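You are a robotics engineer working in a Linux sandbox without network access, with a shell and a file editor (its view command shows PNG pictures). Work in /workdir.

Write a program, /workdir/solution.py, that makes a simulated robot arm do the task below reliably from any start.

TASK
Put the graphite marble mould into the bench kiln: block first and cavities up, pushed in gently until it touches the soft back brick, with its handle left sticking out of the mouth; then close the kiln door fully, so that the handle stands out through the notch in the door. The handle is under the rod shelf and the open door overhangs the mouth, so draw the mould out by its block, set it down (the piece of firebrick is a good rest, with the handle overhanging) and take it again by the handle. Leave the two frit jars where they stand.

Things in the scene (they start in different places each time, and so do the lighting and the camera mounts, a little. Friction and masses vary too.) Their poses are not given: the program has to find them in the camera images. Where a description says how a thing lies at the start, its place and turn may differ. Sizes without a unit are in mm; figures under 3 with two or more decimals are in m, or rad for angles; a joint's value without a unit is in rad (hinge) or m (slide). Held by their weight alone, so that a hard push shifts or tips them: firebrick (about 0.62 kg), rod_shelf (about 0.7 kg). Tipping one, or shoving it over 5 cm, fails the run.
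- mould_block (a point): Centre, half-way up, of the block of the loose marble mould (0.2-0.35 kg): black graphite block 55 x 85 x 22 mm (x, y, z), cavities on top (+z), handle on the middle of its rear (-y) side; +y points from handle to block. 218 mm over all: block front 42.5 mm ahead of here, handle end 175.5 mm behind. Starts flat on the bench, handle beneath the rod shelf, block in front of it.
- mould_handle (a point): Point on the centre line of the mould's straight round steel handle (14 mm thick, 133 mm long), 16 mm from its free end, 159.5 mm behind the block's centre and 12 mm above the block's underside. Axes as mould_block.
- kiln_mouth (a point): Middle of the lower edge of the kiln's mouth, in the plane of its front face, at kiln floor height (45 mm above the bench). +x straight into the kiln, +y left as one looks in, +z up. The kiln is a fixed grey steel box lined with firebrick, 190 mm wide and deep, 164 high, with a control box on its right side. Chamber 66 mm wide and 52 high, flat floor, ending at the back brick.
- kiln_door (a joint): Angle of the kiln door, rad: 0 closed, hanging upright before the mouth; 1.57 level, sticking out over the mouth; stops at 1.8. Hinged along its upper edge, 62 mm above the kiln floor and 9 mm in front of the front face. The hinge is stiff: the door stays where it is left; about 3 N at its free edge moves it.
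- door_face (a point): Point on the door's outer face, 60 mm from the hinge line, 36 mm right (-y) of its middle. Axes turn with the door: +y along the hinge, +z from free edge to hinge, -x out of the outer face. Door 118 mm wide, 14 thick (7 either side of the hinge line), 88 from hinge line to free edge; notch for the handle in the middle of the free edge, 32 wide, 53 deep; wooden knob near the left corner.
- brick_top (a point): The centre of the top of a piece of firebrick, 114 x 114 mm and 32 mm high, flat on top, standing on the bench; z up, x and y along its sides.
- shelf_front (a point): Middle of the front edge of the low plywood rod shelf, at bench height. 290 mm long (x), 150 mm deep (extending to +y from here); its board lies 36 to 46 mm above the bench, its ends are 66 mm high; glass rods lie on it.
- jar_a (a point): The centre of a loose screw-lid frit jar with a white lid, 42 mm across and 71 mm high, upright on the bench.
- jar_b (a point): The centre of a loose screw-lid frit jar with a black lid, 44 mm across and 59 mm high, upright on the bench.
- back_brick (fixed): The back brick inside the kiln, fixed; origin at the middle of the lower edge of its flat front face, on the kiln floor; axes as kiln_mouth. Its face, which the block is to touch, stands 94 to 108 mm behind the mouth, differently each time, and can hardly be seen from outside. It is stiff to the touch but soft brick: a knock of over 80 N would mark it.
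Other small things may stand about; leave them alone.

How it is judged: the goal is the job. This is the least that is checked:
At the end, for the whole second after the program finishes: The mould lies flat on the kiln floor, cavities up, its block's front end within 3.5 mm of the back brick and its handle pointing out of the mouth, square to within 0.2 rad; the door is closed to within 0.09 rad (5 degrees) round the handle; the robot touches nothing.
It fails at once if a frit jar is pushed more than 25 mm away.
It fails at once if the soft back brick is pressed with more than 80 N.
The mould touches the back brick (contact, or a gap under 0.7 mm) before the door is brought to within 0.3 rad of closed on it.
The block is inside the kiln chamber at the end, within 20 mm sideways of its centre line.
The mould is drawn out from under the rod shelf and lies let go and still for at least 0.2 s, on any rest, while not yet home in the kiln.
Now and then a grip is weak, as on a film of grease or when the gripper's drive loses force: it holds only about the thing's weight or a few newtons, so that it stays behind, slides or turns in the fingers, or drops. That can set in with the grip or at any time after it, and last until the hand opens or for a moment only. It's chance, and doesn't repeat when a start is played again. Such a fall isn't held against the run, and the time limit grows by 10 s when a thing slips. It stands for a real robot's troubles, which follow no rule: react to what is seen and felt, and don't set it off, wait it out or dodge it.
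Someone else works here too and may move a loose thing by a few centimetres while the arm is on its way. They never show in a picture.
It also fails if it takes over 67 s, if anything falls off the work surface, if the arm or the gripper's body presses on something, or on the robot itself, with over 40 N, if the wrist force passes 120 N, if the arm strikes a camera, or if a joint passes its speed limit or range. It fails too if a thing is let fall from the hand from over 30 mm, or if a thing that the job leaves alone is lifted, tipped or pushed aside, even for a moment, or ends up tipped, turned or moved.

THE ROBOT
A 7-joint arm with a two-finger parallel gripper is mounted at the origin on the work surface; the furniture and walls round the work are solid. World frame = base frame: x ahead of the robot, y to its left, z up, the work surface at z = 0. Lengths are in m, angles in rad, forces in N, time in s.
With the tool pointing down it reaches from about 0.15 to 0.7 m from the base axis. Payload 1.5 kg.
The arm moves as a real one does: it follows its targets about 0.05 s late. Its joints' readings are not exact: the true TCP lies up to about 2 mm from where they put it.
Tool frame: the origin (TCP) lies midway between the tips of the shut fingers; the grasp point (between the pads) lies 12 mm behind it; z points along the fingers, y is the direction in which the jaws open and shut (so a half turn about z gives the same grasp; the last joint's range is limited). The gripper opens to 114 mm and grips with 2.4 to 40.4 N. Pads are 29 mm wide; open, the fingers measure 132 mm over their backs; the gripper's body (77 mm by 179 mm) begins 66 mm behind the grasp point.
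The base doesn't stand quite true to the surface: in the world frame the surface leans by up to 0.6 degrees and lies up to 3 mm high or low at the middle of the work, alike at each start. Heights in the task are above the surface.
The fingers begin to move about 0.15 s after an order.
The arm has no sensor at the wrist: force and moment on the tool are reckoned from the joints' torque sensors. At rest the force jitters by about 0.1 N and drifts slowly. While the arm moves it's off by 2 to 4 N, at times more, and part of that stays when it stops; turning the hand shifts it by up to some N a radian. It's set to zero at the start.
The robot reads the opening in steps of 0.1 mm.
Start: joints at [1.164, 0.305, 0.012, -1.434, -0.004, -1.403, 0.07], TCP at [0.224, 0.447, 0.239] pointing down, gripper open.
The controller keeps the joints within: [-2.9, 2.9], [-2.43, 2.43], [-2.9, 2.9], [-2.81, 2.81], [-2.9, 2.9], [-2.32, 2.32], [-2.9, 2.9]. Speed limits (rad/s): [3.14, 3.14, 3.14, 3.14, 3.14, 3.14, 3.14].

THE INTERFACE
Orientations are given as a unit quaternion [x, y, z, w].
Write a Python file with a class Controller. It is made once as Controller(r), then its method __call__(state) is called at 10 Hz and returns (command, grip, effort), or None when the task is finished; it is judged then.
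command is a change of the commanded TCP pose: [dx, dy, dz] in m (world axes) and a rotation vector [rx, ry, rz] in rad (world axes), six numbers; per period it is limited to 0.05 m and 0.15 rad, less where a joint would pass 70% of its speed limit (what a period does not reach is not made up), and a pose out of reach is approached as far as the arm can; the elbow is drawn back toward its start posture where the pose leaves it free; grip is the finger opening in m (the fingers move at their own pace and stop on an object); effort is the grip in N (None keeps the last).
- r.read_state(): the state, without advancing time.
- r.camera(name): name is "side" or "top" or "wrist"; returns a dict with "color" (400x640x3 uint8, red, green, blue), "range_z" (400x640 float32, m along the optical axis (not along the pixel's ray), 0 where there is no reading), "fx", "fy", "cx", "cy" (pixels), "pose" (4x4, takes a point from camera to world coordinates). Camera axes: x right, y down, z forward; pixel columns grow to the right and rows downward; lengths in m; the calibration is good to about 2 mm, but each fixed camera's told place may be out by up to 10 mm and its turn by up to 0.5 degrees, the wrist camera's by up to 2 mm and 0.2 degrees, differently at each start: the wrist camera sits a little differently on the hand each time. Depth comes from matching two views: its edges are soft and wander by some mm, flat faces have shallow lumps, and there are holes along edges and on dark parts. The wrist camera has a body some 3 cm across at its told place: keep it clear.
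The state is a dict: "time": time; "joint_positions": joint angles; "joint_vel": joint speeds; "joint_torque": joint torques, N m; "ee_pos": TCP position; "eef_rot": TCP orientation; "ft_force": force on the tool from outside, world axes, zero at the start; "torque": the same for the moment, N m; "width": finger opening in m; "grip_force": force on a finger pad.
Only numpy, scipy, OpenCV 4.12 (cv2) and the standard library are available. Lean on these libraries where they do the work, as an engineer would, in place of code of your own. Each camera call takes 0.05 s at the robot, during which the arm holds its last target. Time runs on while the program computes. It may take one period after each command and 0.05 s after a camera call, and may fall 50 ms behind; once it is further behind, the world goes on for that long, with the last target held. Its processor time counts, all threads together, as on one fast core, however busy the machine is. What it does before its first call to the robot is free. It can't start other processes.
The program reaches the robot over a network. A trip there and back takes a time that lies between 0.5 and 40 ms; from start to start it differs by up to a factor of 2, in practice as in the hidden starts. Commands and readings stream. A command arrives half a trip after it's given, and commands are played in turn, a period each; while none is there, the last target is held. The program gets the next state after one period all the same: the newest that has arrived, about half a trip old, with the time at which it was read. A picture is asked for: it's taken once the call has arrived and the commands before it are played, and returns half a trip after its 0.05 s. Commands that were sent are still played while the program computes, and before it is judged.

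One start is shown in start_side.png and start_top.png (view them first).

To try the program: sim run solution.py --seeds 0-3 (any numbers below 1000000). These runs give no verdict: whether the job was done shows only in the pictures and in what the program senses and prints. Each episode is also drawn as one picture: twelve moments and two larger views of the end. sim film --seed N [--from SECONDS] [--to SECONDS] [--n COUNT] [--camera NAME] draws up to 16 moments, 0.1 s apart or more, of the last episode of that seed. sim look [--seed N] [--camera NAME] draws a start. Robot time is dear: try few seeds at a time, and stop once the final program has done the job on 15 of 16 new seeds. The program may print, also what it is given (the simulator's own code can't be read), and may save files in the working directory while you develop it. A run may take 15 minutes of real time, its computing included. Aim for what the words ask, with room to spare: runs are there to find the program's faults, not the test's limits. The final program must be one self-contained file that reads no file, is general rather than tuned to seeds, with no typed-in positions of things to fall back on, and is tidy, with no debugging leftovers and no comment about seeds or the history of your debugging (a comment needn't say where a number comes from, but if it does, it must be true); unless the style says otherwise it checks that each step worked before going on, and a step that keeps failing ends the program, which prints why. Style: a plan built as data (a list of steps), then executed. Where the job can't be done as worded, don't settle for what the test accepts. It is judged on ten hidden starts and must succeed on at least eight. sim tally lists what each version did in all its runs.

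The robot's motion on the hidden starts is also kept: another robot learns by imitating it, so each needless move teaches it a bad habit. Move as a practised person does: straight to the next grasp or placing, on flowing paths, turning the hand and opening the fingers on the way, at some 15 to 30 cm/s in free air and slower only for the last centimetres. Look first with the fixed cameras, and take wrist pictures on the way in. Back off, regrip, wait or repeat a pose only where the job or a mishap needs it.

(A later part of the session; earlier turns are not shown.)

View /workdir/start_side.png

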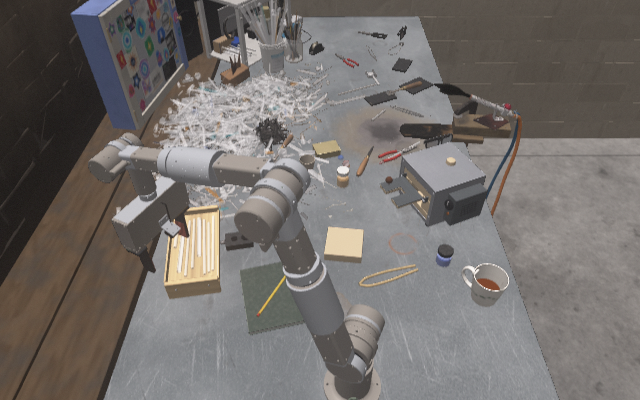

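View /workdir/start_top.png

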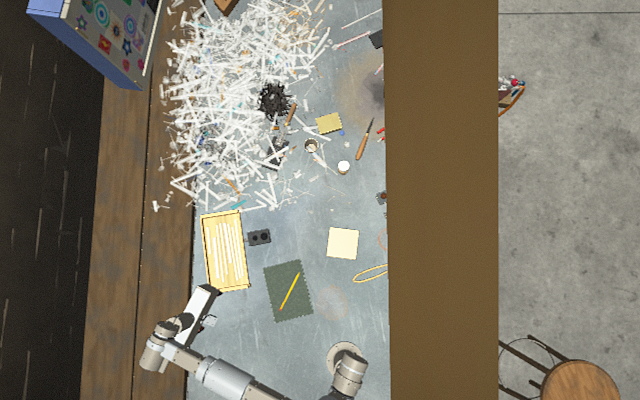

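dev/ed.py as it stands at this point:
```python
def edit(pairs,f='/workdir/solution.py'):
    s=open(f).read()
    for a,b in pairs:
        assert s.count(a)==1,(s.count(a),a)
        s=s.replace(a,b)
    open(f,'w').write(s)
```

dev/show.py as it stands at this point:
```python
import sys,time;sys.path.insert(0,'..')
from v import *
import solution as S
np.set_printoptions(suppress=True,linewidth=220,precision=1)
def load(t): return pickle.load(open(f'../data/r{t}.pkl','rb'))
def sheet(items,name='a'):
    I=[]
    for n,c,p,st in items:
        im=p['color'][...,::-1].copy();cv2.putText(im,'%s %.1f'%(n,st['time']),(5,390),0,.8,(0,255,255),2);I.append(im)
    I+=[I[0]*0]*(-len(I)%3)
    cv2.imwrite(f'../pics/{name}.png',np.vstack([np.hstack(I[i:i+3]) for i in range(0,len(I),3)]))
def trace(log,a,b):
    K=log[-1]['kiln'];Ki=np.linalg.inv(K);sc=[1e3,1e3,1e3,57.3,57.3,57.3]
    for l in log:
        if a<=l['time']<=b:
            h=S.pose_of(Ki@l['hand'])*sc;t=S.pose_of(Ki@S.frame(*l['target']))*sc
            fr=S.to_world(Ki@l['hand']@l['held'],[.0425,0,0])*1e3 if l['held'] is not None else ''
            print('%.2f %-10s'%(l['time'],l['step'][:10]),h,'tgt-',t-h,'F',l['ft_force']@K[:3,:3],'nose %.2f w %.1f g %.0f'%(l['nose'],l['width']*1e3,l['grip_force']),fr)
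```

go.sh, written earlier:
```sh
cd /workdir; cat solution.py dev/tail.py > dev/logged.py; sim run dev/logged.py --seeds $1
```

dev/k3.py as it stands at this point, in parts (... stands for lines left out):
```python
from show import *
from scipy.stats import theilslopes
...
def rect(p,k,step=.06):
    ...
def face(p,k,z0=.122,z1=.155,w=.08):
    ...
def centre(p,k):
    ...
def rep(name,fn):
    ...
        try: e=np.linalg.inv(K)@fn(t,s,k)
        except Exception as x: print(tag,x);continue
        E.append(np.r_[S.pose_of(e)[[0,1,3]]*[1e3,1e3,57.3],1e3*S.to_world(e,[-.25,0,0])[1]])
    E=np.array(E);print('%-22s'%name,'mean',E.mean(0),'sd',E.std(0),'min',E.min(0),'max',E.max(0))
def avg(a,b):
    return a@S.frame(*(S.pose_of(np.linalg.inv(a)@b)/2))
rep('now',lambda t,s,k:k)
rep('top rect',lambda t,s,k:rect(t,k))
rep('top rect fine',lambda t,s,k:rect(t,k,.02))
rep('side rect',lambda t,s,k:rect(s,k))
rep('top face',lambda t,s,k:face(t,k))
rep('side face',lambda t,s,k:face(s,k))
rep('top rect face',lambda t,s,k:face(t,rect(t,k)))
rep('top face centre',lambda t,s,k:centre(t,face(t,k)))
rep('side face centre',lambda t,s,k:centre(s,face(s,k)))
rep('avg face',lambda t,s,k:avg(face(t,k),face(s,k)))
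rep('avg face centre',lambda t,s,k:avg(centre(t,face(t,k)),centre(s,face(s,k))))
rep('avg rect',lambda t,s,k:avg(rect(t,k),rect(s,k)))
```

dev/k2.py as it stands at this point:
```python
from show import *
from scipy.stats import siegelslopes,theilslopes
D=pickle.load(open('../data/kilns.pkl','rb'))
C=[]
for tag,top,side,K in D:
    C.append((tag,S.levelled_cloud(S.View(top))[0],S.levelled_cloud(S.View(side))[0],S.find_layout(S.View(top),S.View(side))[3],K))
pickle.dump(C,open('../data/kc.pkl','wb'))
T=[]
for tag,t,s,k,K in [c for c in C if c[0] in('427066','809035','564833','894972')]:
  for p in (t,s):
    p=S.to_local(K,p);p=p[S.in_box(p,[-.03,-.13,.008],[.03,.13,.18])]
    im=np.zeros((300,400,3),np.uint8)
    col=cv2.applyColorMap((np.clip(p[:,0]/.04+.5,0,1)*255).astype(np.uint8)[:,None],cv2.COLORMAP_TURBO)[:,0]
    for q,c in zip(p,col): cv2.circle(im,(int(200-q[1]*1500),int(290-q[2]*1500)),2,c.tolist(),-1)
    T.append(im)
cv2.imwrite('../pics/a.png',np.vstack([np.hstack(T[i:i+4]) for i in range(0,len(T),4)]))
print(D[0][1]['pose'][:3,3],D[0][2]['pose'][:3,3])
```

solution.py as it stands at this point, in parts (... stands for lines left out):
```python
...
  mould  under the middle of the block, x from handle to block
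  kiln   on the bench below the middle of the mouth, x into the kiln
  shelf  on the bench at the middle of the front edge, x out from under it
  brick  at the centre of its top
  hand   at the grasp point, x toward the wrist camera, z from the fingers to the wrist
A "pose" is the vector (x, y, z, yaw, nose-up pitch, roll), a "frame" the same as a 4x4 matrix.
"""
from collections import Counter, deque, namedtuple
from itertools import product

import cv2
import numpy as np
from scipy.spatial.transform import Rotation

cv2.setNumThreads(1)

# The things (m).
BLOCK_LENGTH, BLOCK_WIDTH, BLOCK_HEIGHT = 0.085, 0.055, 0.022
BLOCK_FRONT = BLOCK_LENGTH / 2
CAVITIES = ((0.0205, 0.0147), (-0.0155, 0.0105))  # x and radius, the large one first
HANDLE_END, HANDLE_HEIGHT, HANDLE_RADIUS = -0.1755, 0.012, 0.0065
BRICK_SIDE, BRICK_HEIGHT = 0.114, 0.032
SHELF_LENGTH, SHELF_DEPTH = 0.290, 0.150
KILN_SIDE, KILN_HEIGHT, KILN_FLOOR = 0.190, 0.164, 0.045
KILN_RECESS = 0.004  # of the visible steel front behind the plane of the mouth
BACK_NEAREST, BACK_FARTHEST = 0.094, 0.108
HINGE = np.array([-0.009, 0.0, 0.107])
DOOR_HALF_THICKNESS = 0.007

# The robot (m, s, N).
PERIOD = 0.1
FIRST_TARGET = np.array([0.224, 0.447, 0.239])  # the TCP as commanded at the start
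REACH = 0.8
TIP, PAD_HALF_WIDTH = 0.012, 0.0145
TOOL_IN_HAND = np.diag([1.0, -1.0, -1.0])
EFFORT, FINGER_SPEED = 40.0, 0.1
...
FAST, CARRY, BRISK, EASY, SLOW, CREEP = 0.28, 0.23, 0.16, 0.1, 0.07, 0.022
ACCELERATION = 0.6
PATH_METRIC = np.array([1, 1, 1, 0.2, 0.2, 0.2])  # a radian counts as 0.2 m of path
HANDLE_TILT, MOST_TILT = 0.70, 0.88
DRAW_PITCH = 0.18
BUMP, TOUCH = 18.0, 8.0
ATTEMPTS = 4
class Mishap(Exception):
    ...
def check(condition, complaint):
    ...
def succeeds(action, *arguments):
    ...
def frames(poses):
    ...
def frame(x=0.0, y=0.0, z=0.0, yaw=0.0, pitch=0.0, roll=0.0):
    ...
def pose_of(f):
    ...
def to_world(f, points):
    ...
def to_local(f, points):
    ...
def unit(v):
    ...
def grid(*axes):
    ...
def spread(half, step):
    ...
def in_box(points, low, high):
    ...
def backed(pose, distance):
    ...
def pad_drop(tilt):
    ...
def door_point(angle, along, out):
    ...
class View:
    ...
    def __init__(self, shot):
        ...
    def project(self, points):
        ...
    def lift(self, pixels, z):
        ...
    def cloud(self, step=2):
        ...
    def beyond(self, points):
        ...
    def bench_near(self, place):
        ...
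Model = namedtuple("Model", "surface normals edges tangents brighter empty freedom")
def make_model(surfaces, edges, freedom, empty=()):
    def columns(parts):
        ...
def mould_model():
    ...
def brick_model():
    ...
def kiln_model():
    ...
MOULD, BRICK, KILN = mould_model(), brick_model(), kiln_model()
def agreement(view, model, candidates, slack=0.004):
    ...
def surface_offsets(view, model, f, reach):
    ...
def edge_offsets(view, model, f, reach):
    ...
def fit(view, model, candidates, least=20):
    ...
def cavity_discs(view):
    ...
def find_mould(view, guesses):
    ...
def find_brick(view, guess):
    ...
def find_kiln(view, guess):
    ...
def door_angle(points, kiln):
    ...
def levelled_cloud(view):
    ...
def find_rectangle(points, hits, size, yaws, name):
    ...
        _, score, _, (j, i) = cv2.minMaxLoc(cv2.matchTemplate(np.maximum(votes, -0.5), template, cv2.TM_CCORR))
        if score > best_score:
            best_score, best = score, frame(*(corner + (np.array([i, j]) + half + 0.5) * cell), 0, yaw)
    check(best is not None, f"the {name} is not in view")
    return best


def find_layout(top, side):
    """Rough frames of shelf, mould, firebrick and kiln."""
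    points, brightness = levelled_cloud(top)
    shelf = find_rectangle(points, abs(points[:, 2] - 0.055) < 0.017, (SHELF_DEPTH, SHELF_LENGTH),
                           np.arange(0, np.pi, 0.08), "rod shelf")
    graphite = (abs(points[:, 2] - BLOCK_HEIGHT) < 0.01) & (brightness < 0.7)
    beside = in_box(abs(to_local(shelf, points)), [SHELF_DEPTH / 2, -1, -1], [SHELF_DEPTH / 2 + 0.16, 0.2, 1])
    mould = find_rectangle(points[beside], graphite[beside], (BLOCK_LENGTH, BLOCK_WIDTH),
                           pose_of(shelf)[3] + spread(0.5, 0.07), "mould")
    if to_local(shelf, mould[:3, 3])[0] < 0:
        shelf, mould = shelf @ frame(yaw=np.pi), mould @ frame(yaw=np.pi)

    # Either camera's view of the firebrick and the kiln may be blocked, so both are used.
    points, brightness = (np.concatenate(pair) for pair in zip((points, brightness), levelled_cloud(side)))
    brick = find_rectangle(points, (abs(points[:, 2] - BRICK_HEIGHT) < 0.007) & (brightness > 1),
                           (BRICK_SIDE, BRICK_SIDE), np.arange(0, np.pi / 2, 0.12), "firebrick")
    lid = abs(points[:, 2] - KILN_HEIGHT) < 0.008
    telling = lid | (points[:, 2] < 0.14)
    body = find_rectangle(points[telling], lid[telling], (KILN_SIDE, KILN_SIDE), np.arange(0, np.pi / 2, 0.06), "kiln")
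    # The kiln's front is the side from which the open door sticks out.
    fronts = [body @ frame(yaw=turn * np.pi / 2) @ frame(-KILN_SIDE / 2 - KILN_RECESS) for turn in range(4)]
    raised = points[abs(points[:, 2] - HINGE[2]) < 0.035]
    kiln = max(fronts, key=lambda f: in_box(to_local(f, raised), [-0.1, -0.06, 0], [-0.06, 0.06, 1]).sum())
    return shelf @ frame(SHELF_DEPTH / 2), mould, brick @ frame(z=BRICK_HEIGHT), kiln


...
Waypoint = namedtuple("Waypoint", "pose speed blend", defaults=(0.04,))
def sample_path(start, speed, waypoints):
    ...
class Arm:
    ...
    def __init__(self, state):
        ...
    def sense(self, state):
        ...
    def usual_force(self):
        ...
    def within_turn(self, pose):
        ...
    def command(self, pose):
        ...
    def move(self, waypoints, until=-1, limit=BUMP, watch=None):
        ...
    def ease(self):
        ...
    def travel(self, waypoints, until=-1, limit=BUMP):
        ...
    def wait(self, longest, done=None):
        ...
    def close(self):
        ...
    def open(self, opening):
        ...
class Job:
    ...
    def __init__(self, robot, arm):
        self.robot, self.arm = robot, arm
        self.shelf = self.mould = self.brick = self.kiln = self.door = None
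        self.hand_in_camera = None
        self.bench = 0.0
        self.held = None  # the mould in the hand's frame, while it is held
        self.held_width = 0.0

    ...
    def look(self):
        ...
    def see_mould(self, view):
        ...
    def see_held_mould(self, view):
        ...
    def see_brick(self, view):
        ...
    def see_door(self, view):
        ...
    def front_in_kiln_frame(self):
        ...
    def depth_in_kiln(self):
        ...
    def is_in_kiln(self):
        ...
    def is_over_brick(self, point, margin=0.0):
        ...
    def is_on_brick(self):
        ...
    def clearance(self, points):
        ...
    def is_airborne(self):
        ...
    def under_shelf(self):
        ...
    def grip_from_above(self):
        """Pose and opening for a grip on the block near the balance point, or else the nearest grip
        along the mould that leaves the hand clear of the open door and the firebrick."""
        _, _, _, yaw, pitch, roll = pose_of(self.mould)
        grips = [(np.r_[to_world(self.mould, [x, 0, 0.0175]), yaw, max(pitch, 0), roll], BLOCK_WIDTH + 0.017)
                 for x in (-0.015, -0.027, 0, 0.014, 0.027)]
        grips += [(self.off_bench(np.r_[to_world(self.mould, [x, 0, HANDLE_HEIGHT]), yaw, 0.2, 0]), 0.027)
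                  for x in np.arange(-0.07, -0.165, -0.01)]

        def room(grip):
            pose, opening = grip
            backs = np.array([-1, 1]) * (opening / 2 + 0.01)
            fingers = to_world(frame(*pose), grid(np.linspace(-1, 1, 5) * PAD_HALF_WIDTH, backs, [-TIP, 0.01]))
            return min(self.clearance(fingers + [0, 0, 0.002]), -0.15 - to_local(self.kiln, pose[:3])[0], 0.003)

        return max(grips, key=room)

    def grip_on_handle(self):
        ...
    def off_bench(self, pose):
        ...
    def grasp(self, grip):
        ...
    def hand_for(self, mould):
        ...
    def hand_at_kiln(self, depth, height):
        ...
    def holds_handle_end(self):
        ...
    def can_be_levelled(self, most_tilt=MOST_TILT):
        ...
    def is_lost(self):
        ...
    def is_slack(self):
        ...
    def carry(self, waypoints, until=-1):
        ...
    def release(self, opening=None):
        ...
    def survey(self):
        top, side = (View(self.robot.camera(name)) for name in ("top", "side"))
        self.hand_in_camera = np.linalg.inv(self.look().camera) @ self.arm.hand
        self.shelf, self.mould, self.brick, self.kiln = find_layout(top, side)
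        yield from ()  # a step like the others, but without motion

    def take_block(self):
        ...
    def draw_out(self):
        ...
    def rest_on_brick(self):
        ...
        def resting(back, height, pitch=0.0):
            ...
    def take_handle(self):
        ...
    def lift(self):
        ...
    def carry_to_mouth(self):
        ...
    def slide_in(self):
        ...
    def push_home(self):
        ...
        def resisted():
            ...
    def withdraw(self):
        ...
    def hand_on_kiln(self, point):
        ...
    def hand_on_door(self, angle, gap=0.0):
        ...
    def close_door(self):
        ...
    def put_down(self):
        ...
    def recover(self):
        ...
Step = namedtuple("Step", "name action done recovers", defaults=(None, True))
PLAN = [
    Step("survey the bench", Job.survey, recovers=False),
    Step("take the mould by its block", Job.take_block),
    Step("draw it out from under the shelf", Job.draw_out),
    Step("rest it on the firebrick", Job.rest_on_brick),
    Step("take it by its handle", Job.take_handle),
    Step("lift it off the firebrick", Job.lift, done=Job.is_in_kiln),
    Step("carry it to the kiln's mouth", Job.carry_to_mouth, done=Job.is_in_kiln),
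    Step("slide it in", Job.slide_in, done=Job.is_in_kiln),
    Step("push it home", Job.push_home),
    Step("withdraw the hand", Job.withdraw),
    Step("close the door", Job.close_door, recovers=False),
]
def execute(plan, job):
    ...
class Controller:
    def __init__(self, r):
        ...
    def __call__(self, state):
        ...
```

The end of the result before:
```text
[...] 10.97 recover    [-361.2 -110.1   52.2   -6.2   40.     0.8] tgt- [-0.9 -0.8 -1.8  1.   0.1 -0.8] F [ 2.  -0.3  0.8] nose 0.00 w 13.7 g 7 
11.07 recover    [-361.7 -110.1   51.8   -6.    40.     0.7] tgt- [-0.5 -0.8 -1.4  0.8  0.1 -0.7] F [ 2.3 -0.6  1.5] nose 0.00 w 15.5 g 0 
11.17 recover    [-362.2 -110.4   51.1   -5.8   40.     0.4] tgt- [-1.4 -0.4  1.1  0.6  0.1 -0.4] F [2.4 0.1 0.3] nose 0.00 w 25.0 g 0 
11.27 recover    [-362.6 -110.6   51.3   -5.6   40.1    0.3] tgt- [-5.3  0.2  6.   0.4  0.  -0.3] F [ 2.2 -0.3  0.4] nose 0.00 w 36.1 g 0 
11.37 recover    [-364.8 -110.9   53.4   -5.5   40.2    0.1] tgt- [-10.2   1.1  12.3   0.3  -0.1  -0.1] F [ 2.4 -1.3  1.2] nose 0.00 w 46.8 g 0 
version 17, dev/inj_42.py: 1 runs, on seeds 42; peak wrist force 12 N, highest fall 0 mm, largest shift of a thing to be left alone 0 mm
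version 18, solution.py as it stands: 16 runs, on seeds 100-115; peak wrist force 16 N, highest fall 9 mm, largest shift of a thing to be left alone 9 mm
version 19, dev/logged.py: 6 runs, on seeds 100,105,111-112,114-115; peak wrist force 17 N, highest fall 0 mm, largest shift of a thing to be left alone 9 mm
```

```bash
cd /workdir/dev && python3 - <<'E'
s=open('k3.py').read()
s=s.replace("        sl,ic=","        assert len(q)>15,len(q)\n        sl,ic=").replace("rep('top rect'","#").replace("rep('top rect fine'","#").replace("rep('top rect face'","#").replace("rep('avg rect'","#")
s+='''
rep('side face lo',lambda t,s,k:face(s,k,.118,.158,.085))
rep('side rect face',lambda t,s,k:face(s,rect(s,k)))
rep('side rect fine',lambda t,s,k:rect(s,k,.02))
'''
open('k3.py','w').write(s)
E
python3 k3.py 2>&1
```

```text
now                    mean [ 4.3  3.  -1.3  8.6] sd [ 5.5  5.6  2.  12.7] min [ -8.5  -5.4  -8.3 -15.4] max [15.9 15.8  2.3 51.8]
side rect              mean [ 5.3  0.4 -1.   4.8] sd [ 6.3  5.1  1.7 10.2] min [ -8.1  -7.8  -4.8 -17.8] max [19.4 12.   2.8 22.3]
284753 0
top face               mean [ 0.1  0.6  0.3 -0.5] sd [8.8 5.  1.2 8.3] min [-18.8  -7.7  -2.3 -15.7] max [15.4  9.   3.4 15.9]
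side face              mean [ 2.1  0.6  0.2 -0.3] sd [5.9 5.3 1.1 9. ] min [-11.6  -9.1  -1.4 -18.6] max [13.8 10.   2.5 14.2]
284753 0
743032 index -1 is out of bounds for axis 0 with size 0
top face centre        mean [0.  2.  0.2 1. ] sd [ 8.9 16.1  1.2 15.2] min [-18.8 -14.   -2.3 -20.2] max [15.4 73.   3.4 58.2]
side face centre       mean [ 2.1 -6.4  0.2 -7.3] sd [5.9 5.6 1.1 9. ] min [-11.5 -16.6  -1.4 -26.1] max [13.6  8.   2.5 13.9]
284753 0
avg face               mean [ 1.1  0.6  0.2 -0.5] sd [4.7 5.  0.8 7. ] min [-12.5  -7.9  -1.1 -14.2] max [ 8.6  8.5  1.7 11.1]
284753 0
743032 index -1 is out of bounds for axis 0 with size 0
avg face centre        mean [ 1.1 -2.4  0.2 -3.5] sd [4.7 9.1 0.8 9.5] min [-12.4 -12.   -1.1 -18.3] max [ 8.7 36.4  1.7 29.7]
side face lo           mean [ 2.2  0.6  0.2 -0.2] sd [5.9 5.3 1.2 9. ] min [-11.1  -8.6  -1.1 -16.8] max [13.9  9.5  2.4 12.7]
side rect face         mean [ 2.1 -1.7  0.2 -2.7] sd [5.9 5.7 1.2 9.4] min [-11.6 -13.3  -1.5 -25.7] max [13.7 12.2  2.8 17.8]
side rect fine         mean [ 4.9  0.  -0.9  3.8] sd [6.7 5.3 1.4 9. ] min [ -8.1  -9.6  -2.7 -20.9] max [19.2 13.9  4.  24.1]
```

```bash
cd /workdir && cp solution.py dev/solution_v18.py && cd dev && python3 - <<'E'
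from ed import edit
edit([
("from scipy.spatial.transform import Rotation\n","from scipy.spatial.transform import Rotation\nfrom scipy.stats import theilslopes\n"),
('''def find_layout(top, side):
    """Rough frames of shelf, mould, firebrick and kiln."""
    points, brightness = levelled_cloud(top)
''','''def square_to_front(kiln, clouds):
    """The kiln's frame set true to the wall above its door, fitted in each camera's cloud on its own."""
    for _ in range(2):
        local = (to_local(kiln, points) for points in clouds)
        walls = [points[in_box(points, [-0.035, -0.08, 0.122], [0.035, 0.08, 0.155])] for points in local]
        lines = [theilslopes(wall[:, 0], wall[:, 1], method="joint")[:2] for wall in walls if len(wall) > 40]
        check(lines, "the kiln's front is not in view")
        slope, offset = np.mean(lines, axis=0)
        kiln = kiln @ frame(offset - KILN_RECESS + KILN_SIDE / 2, yaw=-np.arctan(slope)) @ frame(-KILN_SIDE / 2)
    return kiln


def find_layout(top, side):
    """Rough frames of shelf, mould, firebrick and kiln."""
    clouds = levelled_cloud(top), levelled_cloud(side)
    points, brightness = clouds[0]
'''),
("zip((points, brightness), levelled_cloud(side)))","zip(*clouds))"),
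("    return shelf @ frame(SHELF_DEPTH / 2), mould,","    kiln = square_to_front(kiln, [cloud[0] for cloud in clouds])\n    return shelf @ frame(SHELF_DEPTH / 2), mould,"),
("[x, 0, 0.0175]","[x, 0, 0.019]"),
])
E
python3 - <<'E'
from show import *
D=pickle.load(open('../data/kilns.pkl','rb'));E=[];N=[]
for tag,top,side,K in D:
    k=S.find_layout(S.View(top),S.View(side))[3];e=np.linalg.inv(K)@k
    E.append(np.r_[S.pose_of(e)[[0,1,3]]*[1e3,1e3,57.3],1e3*S.to_world(e,[-.25,0,0])[1]])
    N.append([int(S.in_box(S.to_local(k,S.levelled_cloud(S.View(c))[0]),[-.035,-.08,.122],[.035,.08,.155]).sum()) for c in (top,side)])
E=np.array(E);print('mean',E.mean(0),'sd',E.std(0),'min',E.min(0),'max',E.max(0));print(N)
E
```

```text
mean [1.1 0.8 0.1 0.3] sd [4.6 5.1 0.8 7.3] min [-12.5  -8.   -1.5 -14.5] max [ 8.5  8.5  1.7 11.6]
[[78, 199], [60, 131], [61, 154], [58, 87], [38, 179], [73, 190], [61, 162], [72, 78], [45, 110], [67, 190], [0, 162], [65, 174], [66, 99], [69, 140], [58, 100], [75, 226], [72, 220], [68, 160], [50, 116], [75, 184], [34, 119], [40, 80], [61, 209], [81, 121], [71, 145], [70, 174], [71, 98], [63, 117]]
```

```bash
cd /workdir && sed -i 's/if len(wall) > 40\]/if len(wall) > 25]/' solution.py && awk 'length>120' solution.py; sim run solution.py --seeds 112,200-203 | cut -c1-160; sim tally | tail -1
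```

```text
seed 112: ran (20.96 s, 0.13 s of it while the program computed)
  peaks (forces smoothed over 0.04 s; joint_speed as a share of its limit): {'wrist_N': 11.18, 'joint_speed': 0.41}
  printed:
    Done: block 95 mm into the kiln, door at 0.04 rad.
seed 200: ran (20.97 s, 0.18 s of it while the program computed)
  peaks (forces smoothed over 0.04 s; joint_speed as a share of its limit): {'wrist_N': 10.91, 'joint_speed': 0.45}
  printed:
    Done: block 103 mm into the kiln, door at 0.02 rad.
seed 201: ran (20.9 s, 0.17 s of it while the program computed)
  peaks (forces smoothed over 0.04 s; joint_speed as a share of its limit): {'wrist_N': 11.29, 'joint_speed': 0.46}
  printed:
    Done: block 105 mm into the kiln, door at 0.00 rad.
seed 202: ran (21.04 s, 0.18 s of it while the program computed)
  peaks (forces smoothed over 0.04 s; joint_speed as a share of its limit): {'wrist_N': 12.49, 'joint_speed': 0.48}
  printed:
    Done: block 99 mm into the kiln, door at 0.02 rad.
seed 203: ran (21.17 s, 0.11 s of it while the program computed)
  peaks (forces smoothed over 0.04 s; joint_speed as a share of its limit): {'wrist_N': 13.76, 'joint_speed': 0.47}
  printed:
    Done: block 97 mm into the kiln, door at 0.02 rad.
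seed 112 drawn, picture: /workdir/pics/film_59_112.png
seed 200 drawn, picture: /workdir/pics/film_59_200.png
seed 201 drawn, picture: /workdir/pics/film_59_201.png
seed 202 drawn, picture: /workdir/pics/film_59_202.png
seed 203 drawn, picture: /workdir/pics/film_59_203.png
5 run
version 20, solution.py as it stands: 5 runs, on seeds 112,200-203; peak wrist force 14 N, highest fall 0 mm, largest shift of a thing to be left alone 0 mm
```

```bash
cd /workdir && sim run solution.py --seeds 204-209 | grep -v "printed:" | cut -c1-160; sim tally | tail -1
```

```text
seed 204: ran (20.6 s, 0.17 s of it while the program computed)
  peaks (forces smoothed over 0.04 s; joint_speed as a share of its limit): {'wrist_N': 13.32, 'joint_speed': 0.39}
    Done: block 94 mm into the kiln, door at 0.01 rad.
seed 205: ran (20.78 s, 0.14 s of it while the program computed)
  peaks (forces smoothed over 0.04 s; joint_speed as a share of its limit): {'wrist_N': 12.25, 'joint_speed': 0.41}
    Done: block 101 mm into the kiln, door at 0.01 rad.
seed 206: ran (20.87 s, 0.14 s of it while the program computed)
  peaks (forces smoothed over 0.04 s; joint_speed as a share of its limit): {'wrist_N': 13.02, 'joint_speed': 0.43}
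    Done: block 105 mm into the kiln, door at 0.02 rad.
seed 207: ran (20.92 s, 0.14 s of it while the program computed)
  peaks (forces smoothed over 0.04 s; joint_speed as a share of its limit): {'wrist_N': 13.11, 'joint_speed': 0.48}
    Done: block 104 mm into the kiln, door at 0.02 rad.
seed 208: ran (21.19 s, 0.13 s of it while the program computed)
  peaks (forces smoothed over 0.04 s; joint_speed as a share of its limit): {'wrist_N': 13.79, 'joint_speed': 0.5}
    Done: block 108 mm into the kiln, door at 0.02 rad.
seed 209: ran (20.29 s, 0.14 s of it while the program computed)
  peaks (forces smoothed over 0.04 s; joint_speed as a share of its limit): {'wrist_N': 10.4, 'joint_speed': 0.4}
    Done: block 97 mm into the kiln, door at 0.02 rad.
seed 204 drawn, picture: /workdir/pics/film_65_204.png
seed 205 drawn, picture: /workdir/pics/film_65_205.png
seed 206 drawn, picture: /workdir/pics/film_65_206.png
seed 207 drawn, picture: /workdir/pics/film_65_207.png
seed 208 drawn, picture: /workdir/pics/film_65_208.png
seed 209 drawn, picture: /workdir/pics/film_65_209.png
6 run
version 20, solution.py as it stands: 11 runs, on seeds 112,200-209; peak wrist force 14 N, highest fall 0 mm, largest shift of a thing to be left alone 15 mm
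```

```bash
cd /workdir && cat > dev/moved.py <<'E'
import cv2,numpy as np,subprocess,sys,glob,os
T=[]
for s in sys.argv[1:]:
    p=subprocess.run(f'sim film --seed {s} --from 0 --to 0.1 --n 2 --camera top'.split(),capture_output=True,text=True).stdout.split()[1]
    f=cv2.imread(max(glob.glob(f'/workdir/pics/film_*_{s}.png'),key=os.path.getmtime)).astype(int)
    a=cv2.imread(p)[:450,:600].astype(int);b=f[675:1125,600:1200]
    d=np.clip(abs(a-b)*3+b*.15,0,255).astype(np.uint8)[110:410,130:490]
    e=np.clip(abs(f[:225,:300]-f[450:675,900:])*3+f[:225,:300]*.15,0,255).astype(np.uint8)[50:200,50:270]
    d=np.hstack([d,cv2.resize(e,(440,300),interpolation=cv2.INTER_CUBIC)])
    cv2.putText(d,s,(5,20),0,.6,(0,255,255),1);T.append(d)
T+=[T[0]*0]*(len(T)%2)
cv2.imwrite('/workdir/pics/a.png',np.vstack([np.hstack(T[i:i+2]) for i in range(0,len(T),2)]))
E
python3 dev/moved.py 204 205 206 207 208 209
```

View /workdir/pics/a.png

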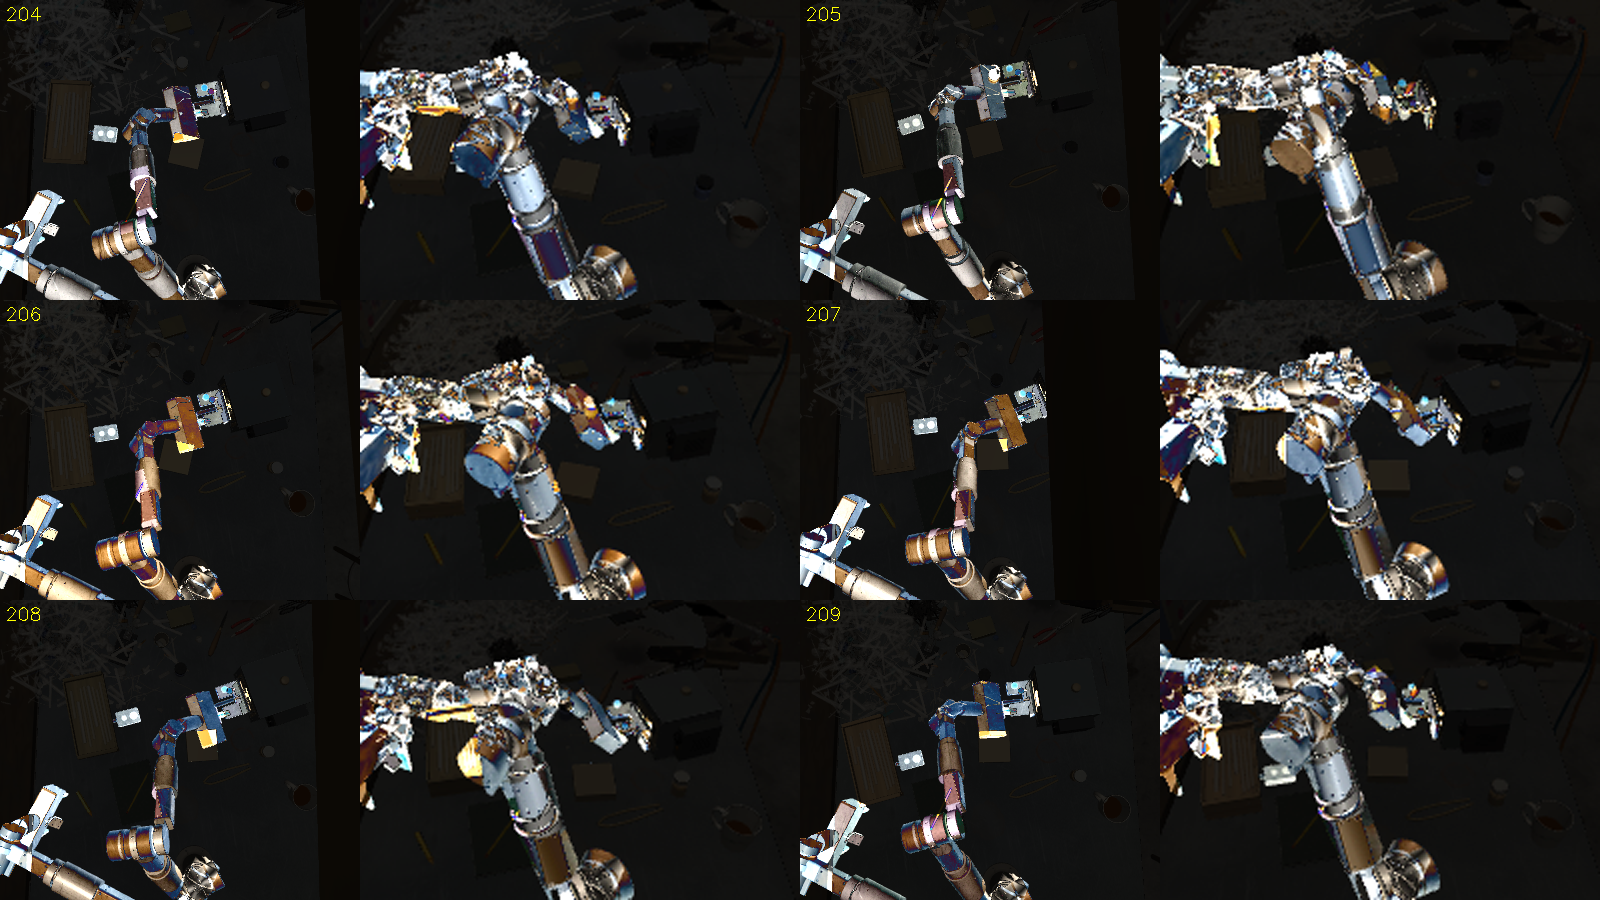

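```bash
cd /workdir && p=$(sim film --seed 205 --from 10.6 --to 16.6 --n 16 --camera wrist | awk '{print $2}'); cp $p pics/c.png
cat > dev/zoom.py <<'E'
import cv2,numpy as np,subprocess,sys
s=sys.argv[1];u,v=int(sys.argv[2]),int(sys.argv[3]);ts=[float(x) for x in sys.argv[4:]];T=[]
for a,b in zip(ts[::2],ts[1::2]):
    p=subprocess.run(f'sim film --seed {s} --from {a} --to {b} --n 2 --camera top'.split(),capture_output=True,text=True).stdout.split()[1]
    im=cv2.imread(p)
    for t,i in zip((a,b),(im[:450,:600],im[:450,600:])):
        d=cv2.resize(i[v-30:v+50,u-45:u+55],None,fx=4,fy=4,interpolation=cv2.INTER_CUBIC);cv2.putText(d,str(t),(5,20),0,.6,(0,255,255),1)
        cv2.drawMarker(d,(180,120),(0,0,255),0,10);T.append(d)
cv2.imwrite('/workdir/pics/a.png',np.vstack([np.hstack(T[i:i+4]) for i in range(0,len(T),4)]))
E
python3 dev/zoom.py 205 324 184 0 11.2 11.5 11.7 11.9 12.1 12.4 12.8 13.4 14.0 18.5 19.2
```

View /workdir/pics/a.png

View /workdir/pics/c.png

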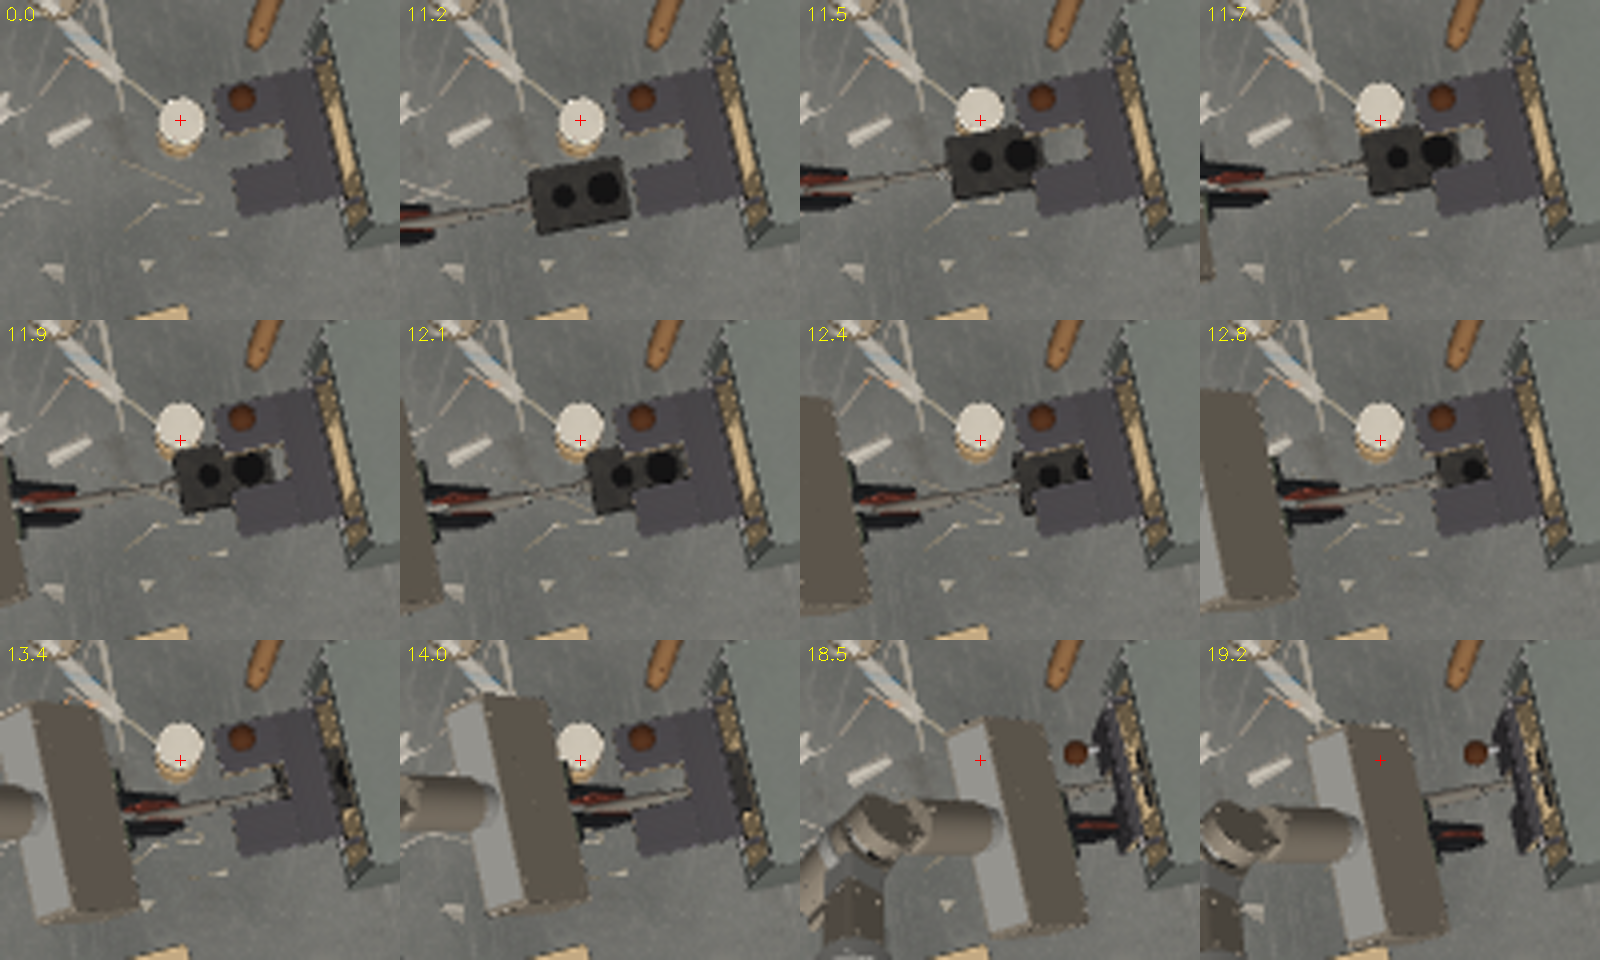

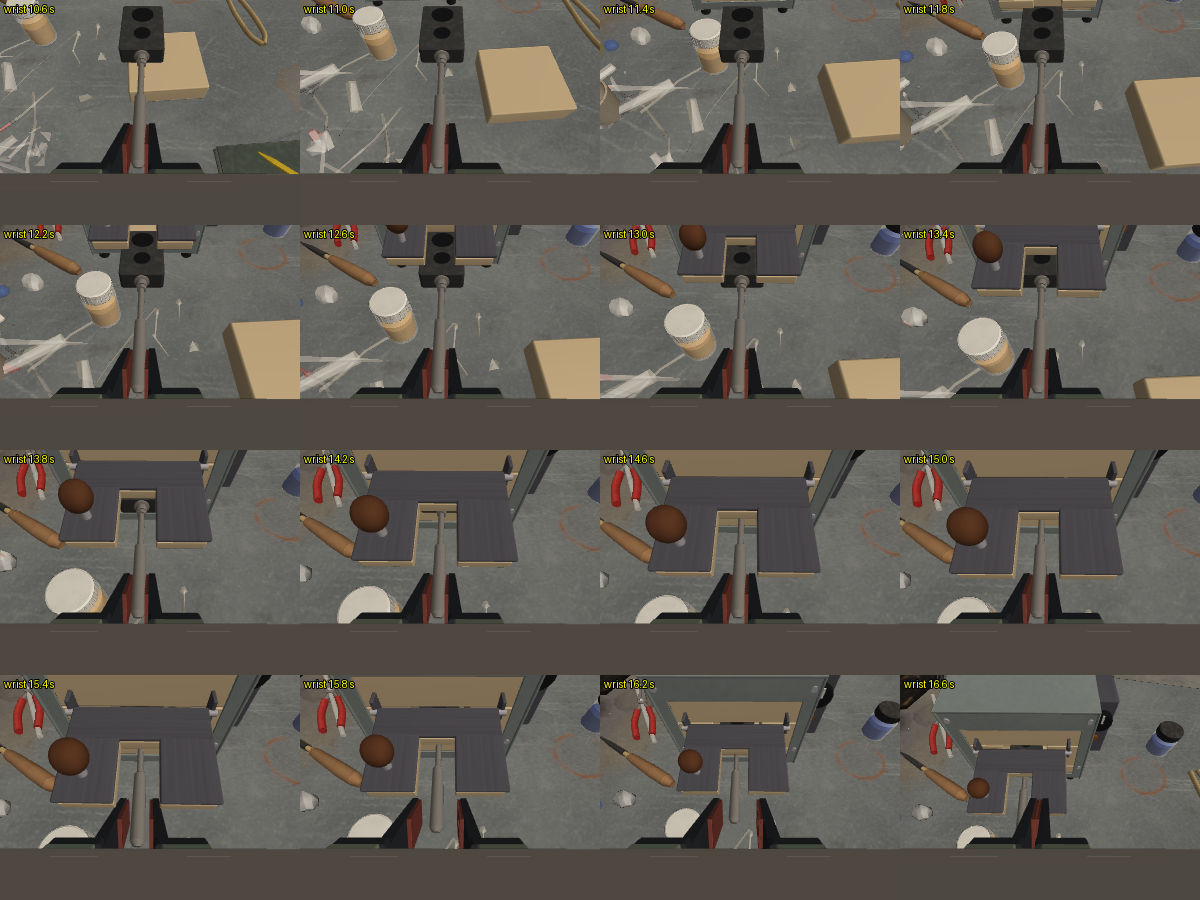

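```bash
cd /workdir && bash dev/go.sh 205 | cut -c1-120; cd dev; cat > j.py <<'E'
from show import *
import glob
from scipy import ndimage as ni
D=[]
for f in sorted(glob.glob('../data/r*.pkl')):
    log,pics=pickle.load(open(f,'rb'))
    ks=[l['kiln'] for l in log if l.get('kiln') is not None]
    if not ks or np.allclose(ks[0],ks[-1]): continue
    P={n:p for _,n,p,_ in pics[:3]}
    if any(np.allclose(P['top']['pose'],d[1]['pose']) for d in D): continue
    D.append((f[-10:-4],P['top'],P['side'],ks[-1]))
pickle.dump(D,open('../data/kilns.pkl','wb'))
for tag,top,side,K in D:
    p=S.levelled_cloud(S.View(top))[0];k=S.to_local(K,p)
    m=(p[:,2]>.045)&(p[:,2]<.08)&S.in_box(k,[-.32,.02,0],[-.03,.3,1])
    q=p[m,:2];n=(np.linalg.norm(q[:,None]-q,axis=2)<.022).sum(1);c=q[n.argmax()]
    for _ in range(4): s=np.linalg.norm(q-c,axis=1)<.027;c=q[s].mean(0)
    print(tag,n.max(),'world',c*1e3,'z %.0f'%(np.median(p[m][s,2])*1e3),'kiln-frame',S.to_local(K,[*c,0])[:2]*1e3,'kiln',S.pose_of(K)[[0,1,3]]*[1e3,1e3,57.3])
E
python3 j.py
```

```text
seed 205: ran (20.73 s, 0.09 s of it while the program computed)
  peaks (forces smoothed over 0.04 s; joint_speed as a share of its limit): {'wrist_N': 11.81, 'joint_speed': 0.37}
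  printed:
    Done: block 99 mm into the kiln, door at 0.01 rad.
    325113
      0.0 survey          front [-415.5  -73.5    0. ] ypr [ 9. -0.  0.] door 0.000
      4.2 take_block      front [-413.7  -76.9    1.1] ypr [ 7.6 -0.2 -0.7] door 0.000
      5.3 draw_out        front [-284.5  -58.8   53.1] ypr [ 7.8 10.4  0.8] door 0.000
      7.0 rest_on_brick   front [-159.3 -182.2   37.2] ypr [-0.1 -0.1  0.4] door 0.000
      9.7 take_handle     front [-157.6 -183.8   35.1] ypr [-0.2  0.3 -0.1] door 0.000
     10.2 lift            front [-160.  -184.4   57.7] ypr [-0.5 -0.5 -0.3] door 0.000
     11.7 carry_to_mouth  front [-60.4   5.8  48.8] ypr [-1.7  0.  -0.3] door 0.000
     12.9 slide_in        front [17.6  0.1 55.4] ypr [-0.1 -0.3 -0.1] door 0.000
     15.4 push_home       front [101.5   2.2  43.2] ypr [ 0.1 -0.2  0.3] door 0.000
     15.9 withdraw        front [99.5  3.6 42.7] ypr [ 0.2 -0.6  0.2] door 1.506
     19.4 close_door      front [99.5  3.6 42.7] ypr [ 0.2 -0.6  0.2] door 0.011
seed 205 drawn, picture: /workdir/pics/film_66_205.png
1 run
011156 69 world [733.5  26.9] z 54 kiln-frame [-156.6  216.4] kiln [ 584.4 -194.7  -69.8]
012963 76 world [752.   24.6] z 57 kiln-frame [-70.1 140.3] kiln [637.  -82.  -73.7]
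015190 66 world [766.8  57.3] z 54 kiln-frame [-122.5  179.7] kiln [ 632.7 -113.9  -72.4]
079121 94 world [771.   55.9] z 69 kiln-frame [-110.4  143.9] kiln [643.  -72.6 -82.4]
094047 76 world [744.3  32.1] z 54 kiln-frame [-98.9 139.1] kiln [ 654.4 -113.   -67.2]
099930 71 world [716.6  18.4] z 55 kiln-frame [-111.4  161.5] kiln [ 611.1 -147.   -67.1]
165916 82 world [757.   19.6] z 54 kiln-frame [-60.8 213.2] kiln [ 577.3 -110.3  -70.1]
169680 84 world [755.9  -5.9] z 65 kiln-frame [-100.7  121. ] kiln [ 652.3 -124.4  -81. ]
183187 82 world [785.2  63. ] z 64 kiln-frame [-87.2 183.7] kiln [627.5 -65.3 -76.3]
274773 92 world [739.3   8.7] z 65 kiln-frame [-66.2 183.8] kiln [ 610.3 -138.   -61.2]
284753 100 world [725.9  39.2] z 66 kiln-frame [-99.  191.2] kiln [ 586.4 -124.8  -67.8]
325113 101 world [692.3  20.9] z 65 kiln-frame [-132.7   42.6] kiln [ 676.2 -117.5  -78.8]
351337 72 world [754.    6.8] z 54 kiln-frame [-70.4 169. ] kiln [ 623.9 -122.   -67.9]
427066 79 world [703.8  28.8] z 57 kiln-frame [-212.4   87.8] kiln [ 645.1 -193.4  -82.3]
436189 85 world [722.7   9. ] z 65 kiln-frame [-114.8  188.2] kiln [ 580.3 -159.2  -71.6]
530514 95 world [729.   61.9] z 67 kiln-frame [-130.1  127. ] kiln [624.2 -86.7 -80.9]
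533030 84 world [750.3  70.8] z 55 kiln-frame [-149.8  227.4] kiln [ 611.  -163.2  -64.1]
564833 87 world [710.2  46.9] z 66 kiln-frame [-139.7  174.8] kiln [ 623.7 -159.6  -61.4]
566133 83 world [703.5  68.7] z 57 kiln-frame [-200.6  158.1] kiln [ 616.5 -171.4  -71.7]
612952 75 world [759.2  15.9] z 55 kiln-frame [-126.9  170.5] kiln [ 624.8 -148.8  -75.9]
644381 93 world [691.1 -33.1] z 56 kiln-frame [-111.7  167. ] kiln [ 577.9 -199.1  -68.1]
743032 92 world [708.8  32.5] z 66 kiln-frame [-139.9   99.1] kiln [ 642.5 -125.6  -77.5]
766968 93 world [739.7  42.7] z 67 kiln-frame [-106.   113.3] kiln [643.9 -79.4 -81.2]
769362 88 world [715.8 -14.4] z 56 kiln-frame [-90.2 146.3] kiln [ 613.2 -152.3  -68.3]
783291 93 world [755.5  49.2] z 68 kiln-frame [-221.3  167.2] kiln [ 618.5 -192.   -82.5]
809035 102 world [738.2  12.7] z 67 kiln-frame [-75.4 172. ] kiln [ 599.5 -113.9  -71.3]
878074 97 world [705.2 -21.9] z 68 kiln-frame [-69.6  99.2] kiln [ 645.9 -127.5  -64.4]
894972 83 world [706.6 -25.9] z 54 kiln-frame [-102.2   73.5] kiln [ 648.4 -137.5  -81.8]
945826 80 world [691.3  -3.4] z 56 kiln-frame [-106.4  101.6] kiln [ 621.5 -133.   -74.6]
```

```bash
cd /workdir/dev && python3 - <<'E'
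from ed import edit
edit([
("from collections import Counter, deque, namedtuple\n","from collections import Counter, deque, namedtuple\nfrom contextlib import suppress\n"),
("SHELF_LENGTH, SHELF_DEPTH = 0.290, 0.150\n","SHELF_LENGTH, SHELF_DEPTH = 0.290, 0.150\nJAR_RADIUS, JAR_HEIGHT = 0.022, 0.071  # the larger of each\n"),
('''def find_layout(top, side):
    """Rough frames of shelf, mould, firebrick and kiln."""
''','''def find_jars(points, kiln):
    """The centres of the lids of the jars that stand before the kiln."""
    local, jars = to_local(kiln, points), []
    local = local[in_box(local, [-0.36, -0.14, -0.01], [-0.04, 0.14, JAR_HEIGHT + 0.008])]
    with suppress(Mishap):
        for _ in range(2):
            raised = local[:, 2] > 0.048
            centre = find_rectangle(local, raised, (0.04, 0.04), [0], "jar")[:2, 3]
            distance = np.linalg.norm(local[:, :2] - centre, axis=1)
            top = local[raised & (distance < JAR_RADIUS + 0.008)]
            jars.append(to_world(kiln, top[top[:, 2] > np.median(top[:, 2]) - 0.003].mean(axis=0)))
            local = local[distance > 2 * JAR_RADIUS]
    return jars


def find_layout(top, side):
    """Rough frames of shelf, mould, firebrick and kiln, and the places of the jars before the kiln."""
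'''),
("brick @ frame(z=BRICK_HEIGHT), kiln\n","brick @ frame(z=BRICK_HEIGHT), kiln, find_jars(points, kiln)\n"),
("self.brick, self.kiln = find_layout(top, side)","self.brick, self.kiln, self.jars = find_layout(top, side)"),
("        self.hand_in_camera = None\n","        self.jars = []\n        self.hand_in_camera = None\n"),
])
E
cat > j2.py <<'E'
from show import *
D=pickle.load(open('../data/kilns.pkl','rb'))
for tag,top,side,K in D:
    log,pics=load(tag)
    k,J=S.find_layout(S.View(top),S.View(side))[3:]
    f=lambda J:' '.join(str(S.to_local(K,j)*1e3) for j in J)
    out=[]
    for step,n,p,st in pics:
        if step=='carry_to_mouth':
            l=min(log,key=lambda l:abs(l['time']-st['time']-.25))
            if l['held'] is None: continue
            v=S.View(p);t0=time.process_time();P=v.cloud(4)[0];P=P[abs(S.to_local(l['hand'],P)[:,1])>.032]
            out.append(f(S.find_jars(P,K))+' (%.0f ms)'%(1e3*(time.process_time()-t0)))
    print(tag,'both',f(J),'| top',f(S.find_jars(S.levelled_cloud(S.View(top))[0],k)),'| side',f(S.find_jars(S.levelled_cloud(S.View(side))[0],k)),'| wrist',out)
E
python3 j2.py
```

```text
011156 both [-43.5  61.9  71.2] [-65.1 -14.5  75.2] | top [-43.5  61.9  71.2] | side [nan nan nan] [nan nan nan] | wrist ['[-268.5 -109.2   70.6] (16 ms)', ' (14 ms)']
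012963 both [-72.1  47.7  68.6] [-73.6 130.1  55.2] | top [-81.8 -18.1  72. ] [-70.6 132.2  52.7] | side [-66.3  42.9  61.9] [nan nan nan] | wrist ['[-74.  129.3  58.7] (15 ms)']
015190 both [-68.4  59.1  54.8] [-92.3  72.5  53.1] | top [-92.3  72.5  53.1] [-62.7   2.9  72.7] | side [-68.4  59.1  54.8] [nan nan nan] | wrist [' (15 ms)', ' (14 ms)']
079121 both [-113.4  137.1   66.2] [nan nan nan] | top [-109.5  138.9   71.6] [-51.   -1.1  76. ] | side [-117.   136.4   61.9] [nan nan nan] | wrist [' (15 ms)', '[-115.3  131.    69.7] (16 ms)']
094047 both [nan nan nan] [nan nan nan] | top [-97.9 132.3  56.6] | side [nan nan nan] [nan nan nan] | wrist ['[-107.   128.8   58.5] (15 ms)']
099930 both [-76.7  12.   69.5] [nan nan nan] | top [-82.8 -26.   73.1] | side [nan nan nan] [-75.2  -2.9  75.9] | wrist [' (15 ms)']
165916 both [-56.8  48.9  69.6] [-277.   -91.5   64.7] | top [-84.6 -61.   73.8] [-66.7  20.1  74. ] | side [-56.8  48.9  69.6] [nan nan nan] | wrist [' (2 ms)']
169680 both [-106.   117.    64.8] [-85.   54.1  67.8] | top [-101.3  120.4   65.2] [-82.  -34.4  62.3] | side [-110.7  113.6   64.5] [-92.3  13.   74.8] | wrist [' (14 ms)', '[-112.1  121.7   70.9] (15 ms)']
183187 both [-96.5  -4.3  68. ] [-108.   -47.5   74. ] | top [-107.8   61.1   70.8] [-96.5  -4.3  68. ] | side [nan nan nan] [nan nan nan] | wrist ['[nan nan nan] (15 ms)']
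274773 both [-329.6 -113.9   61.6] [-88.   25.4  73.7] | top [-77.3 -35.9  73.8] [-80.3  42.9  71.4] | side [nan nan nan] [nan nan nan] | wrist ['[nan nan nan] [nan nan nan] (15 ms)']
284753 both [-100.4  -62.7   61.2] [-102.8  -24.5   64.1] | top [-89.7  44.8  69. ] [-102.8  -42.6   63.5] | side [nan nan nan] [nan nan nan] | wrist ['[-265.8  -96.2   70.9] (3 ms)', '[nan nan nan] [nan nan nan] (3 ms)']
325113 both [-134.8   44.7   63.3] [-57.6  44.5  74.6] | top [-133.7   42.8   64.8] [-88.8 -29.9  71.3] | side [-135.8   46.    62.4] [-57.6  44.5  74.6] | wrist ['[-128.2   58.2   70.9] [nan nan nan] (15 ms)']
351337 both [-49.1  51.9  68.5] [-71.2 -20.2  72.9] | top [-54.5  60.7  68. ] | side [nan nan nan] [nan nan nan] | wrist [' (2 ms)']
427066 both [-203.    84.1   56.9] [-54.8  64.9  69.5] | top [-212.6   86.3   57. ] [-76.2  35.1  63.9] | side [-189.    77.9   55.7] [-48.7  67.   59.7] | wrist ['[-196.3   85.    58.6] [nan nan nan] (15 ms)']
436189 both [-53.9  53.6  72. ] [-67.3 -23.9  72.7] | top [-75.7  36.9  71.6] [-74.4 -42.3  73. ] | side [nan nan nan] [-56.2  50.7  75.7] | wrist ['[-212.2 -111.1   71.6] [-159.4 -112.4   72.3] (15 ms)', '[nan nan nan] [nan nan nan] (15 ms)']
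530514 both [-134.6  127.7   68.1] [-86.2  62.4  72.1] | top [-129.8  127.2   69.4] [-82.2 -18.7  69.6] | side [-141.1  127.6   66.3] [-82.9  66.4  73.9] | wrist ['[-144.   111.7   57.6] (15 ms)', '[nan nan nan] [nan nan nan] (15 ms)', '[-212.8  -99.1   69.7] [nan nan nan] (15 ms)', '[-131.7  118.    70.6] [nan nan nan] (15 ms)']
533030 both [-83.7 -36.5  72.6] [-74.5  57.5  70.3] | top [-89.   58.9  59.1] [-92.3 -44.3  72.5] | side  | wrist ['[nan nan nan] [nan nan nan] (3 ms)', '[nan nan nan] [nan nan nan] (3 ms)']
564833 both [-81.5 -19.   72.3] [nan nan nan] | top [-88.7  37.5  58.5] [-81.5 -19.   72.3] | side [nan nan nan] [nan nan nan] | wrist ['[-225.  -113.7   74.1] (3 ms)', '[nan nan nan] [nan nan nan] (3 ms)']
566133 both [-99.1 -40.9  68.8] [nan nan nan] | top [-88.9 -38.9  69. ] [-65.3  62.1  71.9] | side [nan nan nan] [nan nan nan] | wrist [' (14 ms)', '[nan nan nan] [nan nan nan] (15 ms)']
612952 both [-81.2  63.3  71.6] [nan nan nan] | top [-78.7  64.1  71.5] [-77.2 -17.4  65.1] | side [nan nan nan] [nan nan nan] | wrist [' (2 ms)', '[nan nan nan] (3 ms)']
644381 both [-66.9 -28.9  72.9] [-51.1  33.2  66.7] | top [-75.8  41.9  68.5] | side [nan nan nan] [nan nan nan] | wrist ['[nan nan nan] [nan nan nan] (15 ms)']
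743032 both [-138.9   98.4   66.1] [-76.5  -7.9  72.7] | top [-139.9   98.8   65.4] [-76.5  -7.9  72.7] | side [-138.    98.3   66.5] | wrist ['[-141.5   97.9   70.9] (15 ms)']
766968 both [-104.   108.1   66.9] [-94.2 -19.8  64.1] | top [-106.7  112.    66.1] [-93.1 -21.5  57.8] | side [-99.   93.3  67.1] [nan nan nan] | wrist [' (14 ms)', '[-100.6  102.    70.4] [nan nan nan] (15 ms)']
769362 both [-82.5  58.8  69.3] [nan nan nan] | top [-70.2  50.8  70. ] [-72.8 -20.1  69.6] | side [-71.7 -36.3  76.1] | wrist ['[-248.4 -113.5   70.3] (15 ms)', '[-95.6 134.2  57.7] (3 ms)']
783291 both [-70.   54.3  75.2] [-83.9  91.2  72.5] | top [-52.2 -28.7  74.9] [-66.5  43.4  76. ] | side [-62.   52.1  72.7] [nan nan nan] | wrist ['[nan nan nan] [nan nan nan] (16 ms)']
809035 both [-77.5 101.2  68. ] [-99.6 -29.   67.8] | top [-87.2 -18.6  67.7] [-86.1  53.2  70.6] | side [-56.5 134.5  60. ] | wrist ['[nan nan nan] [nan nan nan] (16 ms)']
878074 both [-68.5 100.   70.1] [-302.4  -82.9   64.8] | top [-68.3 100.   70. ] [-66.7 -38.   73.1] | side [-58.4 116.8  66.3] [nan nan nan] | wrist ['[-66.4 105.2  71. ] (15 ms)']
894972 both [-100.5   83.    55.7] [-70.2 -32.4  65.6] | top [-100.4   73.8   55.9] [-63.2 -34.6  65.8] | side [-100.    85.8   56.3] [-83.7 -23.9  66.7] | wrist ['[-110.7   87.9   59. ] [nan nan nan] (3 ms)']
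945826 both [-106.9  100.7   56. ] [-87.6 -16.3  74.4] | top [-107.   100.7   55.6] [-87.5 -20.8  73.8] | side [-108.1  102.4   55.3] [nan nan nan] | wrist ['[-106.   109.9   59. ] [nan nan nan] (15 ms)', '[-106.6  109.7   58.9] (15 ms)']
numpy/_core/fromnumeric.py:3860: RuntimeWarning: Mean of empty slice.
  return _methods._mean(a, axis=axis, dtype=dtype,
numpy/_core/_methods.py:144: RuntimeWarning: invalid value encountered in scalar divide
  ret = ret.dtype.type(ret / rcount)
/workdir/dev/../solution.py:393: RuntimeWarning: Mean of empty slice.
  jars.append(to_world(kiln, top[top[:, 2] > np.median(top[:, 2]) - 0.003].mean(axis=0)))
numpy/_core/_methods.py:136: RuntimeWarning: invalid value encountered in divide
  ret = um.true_divide(
```

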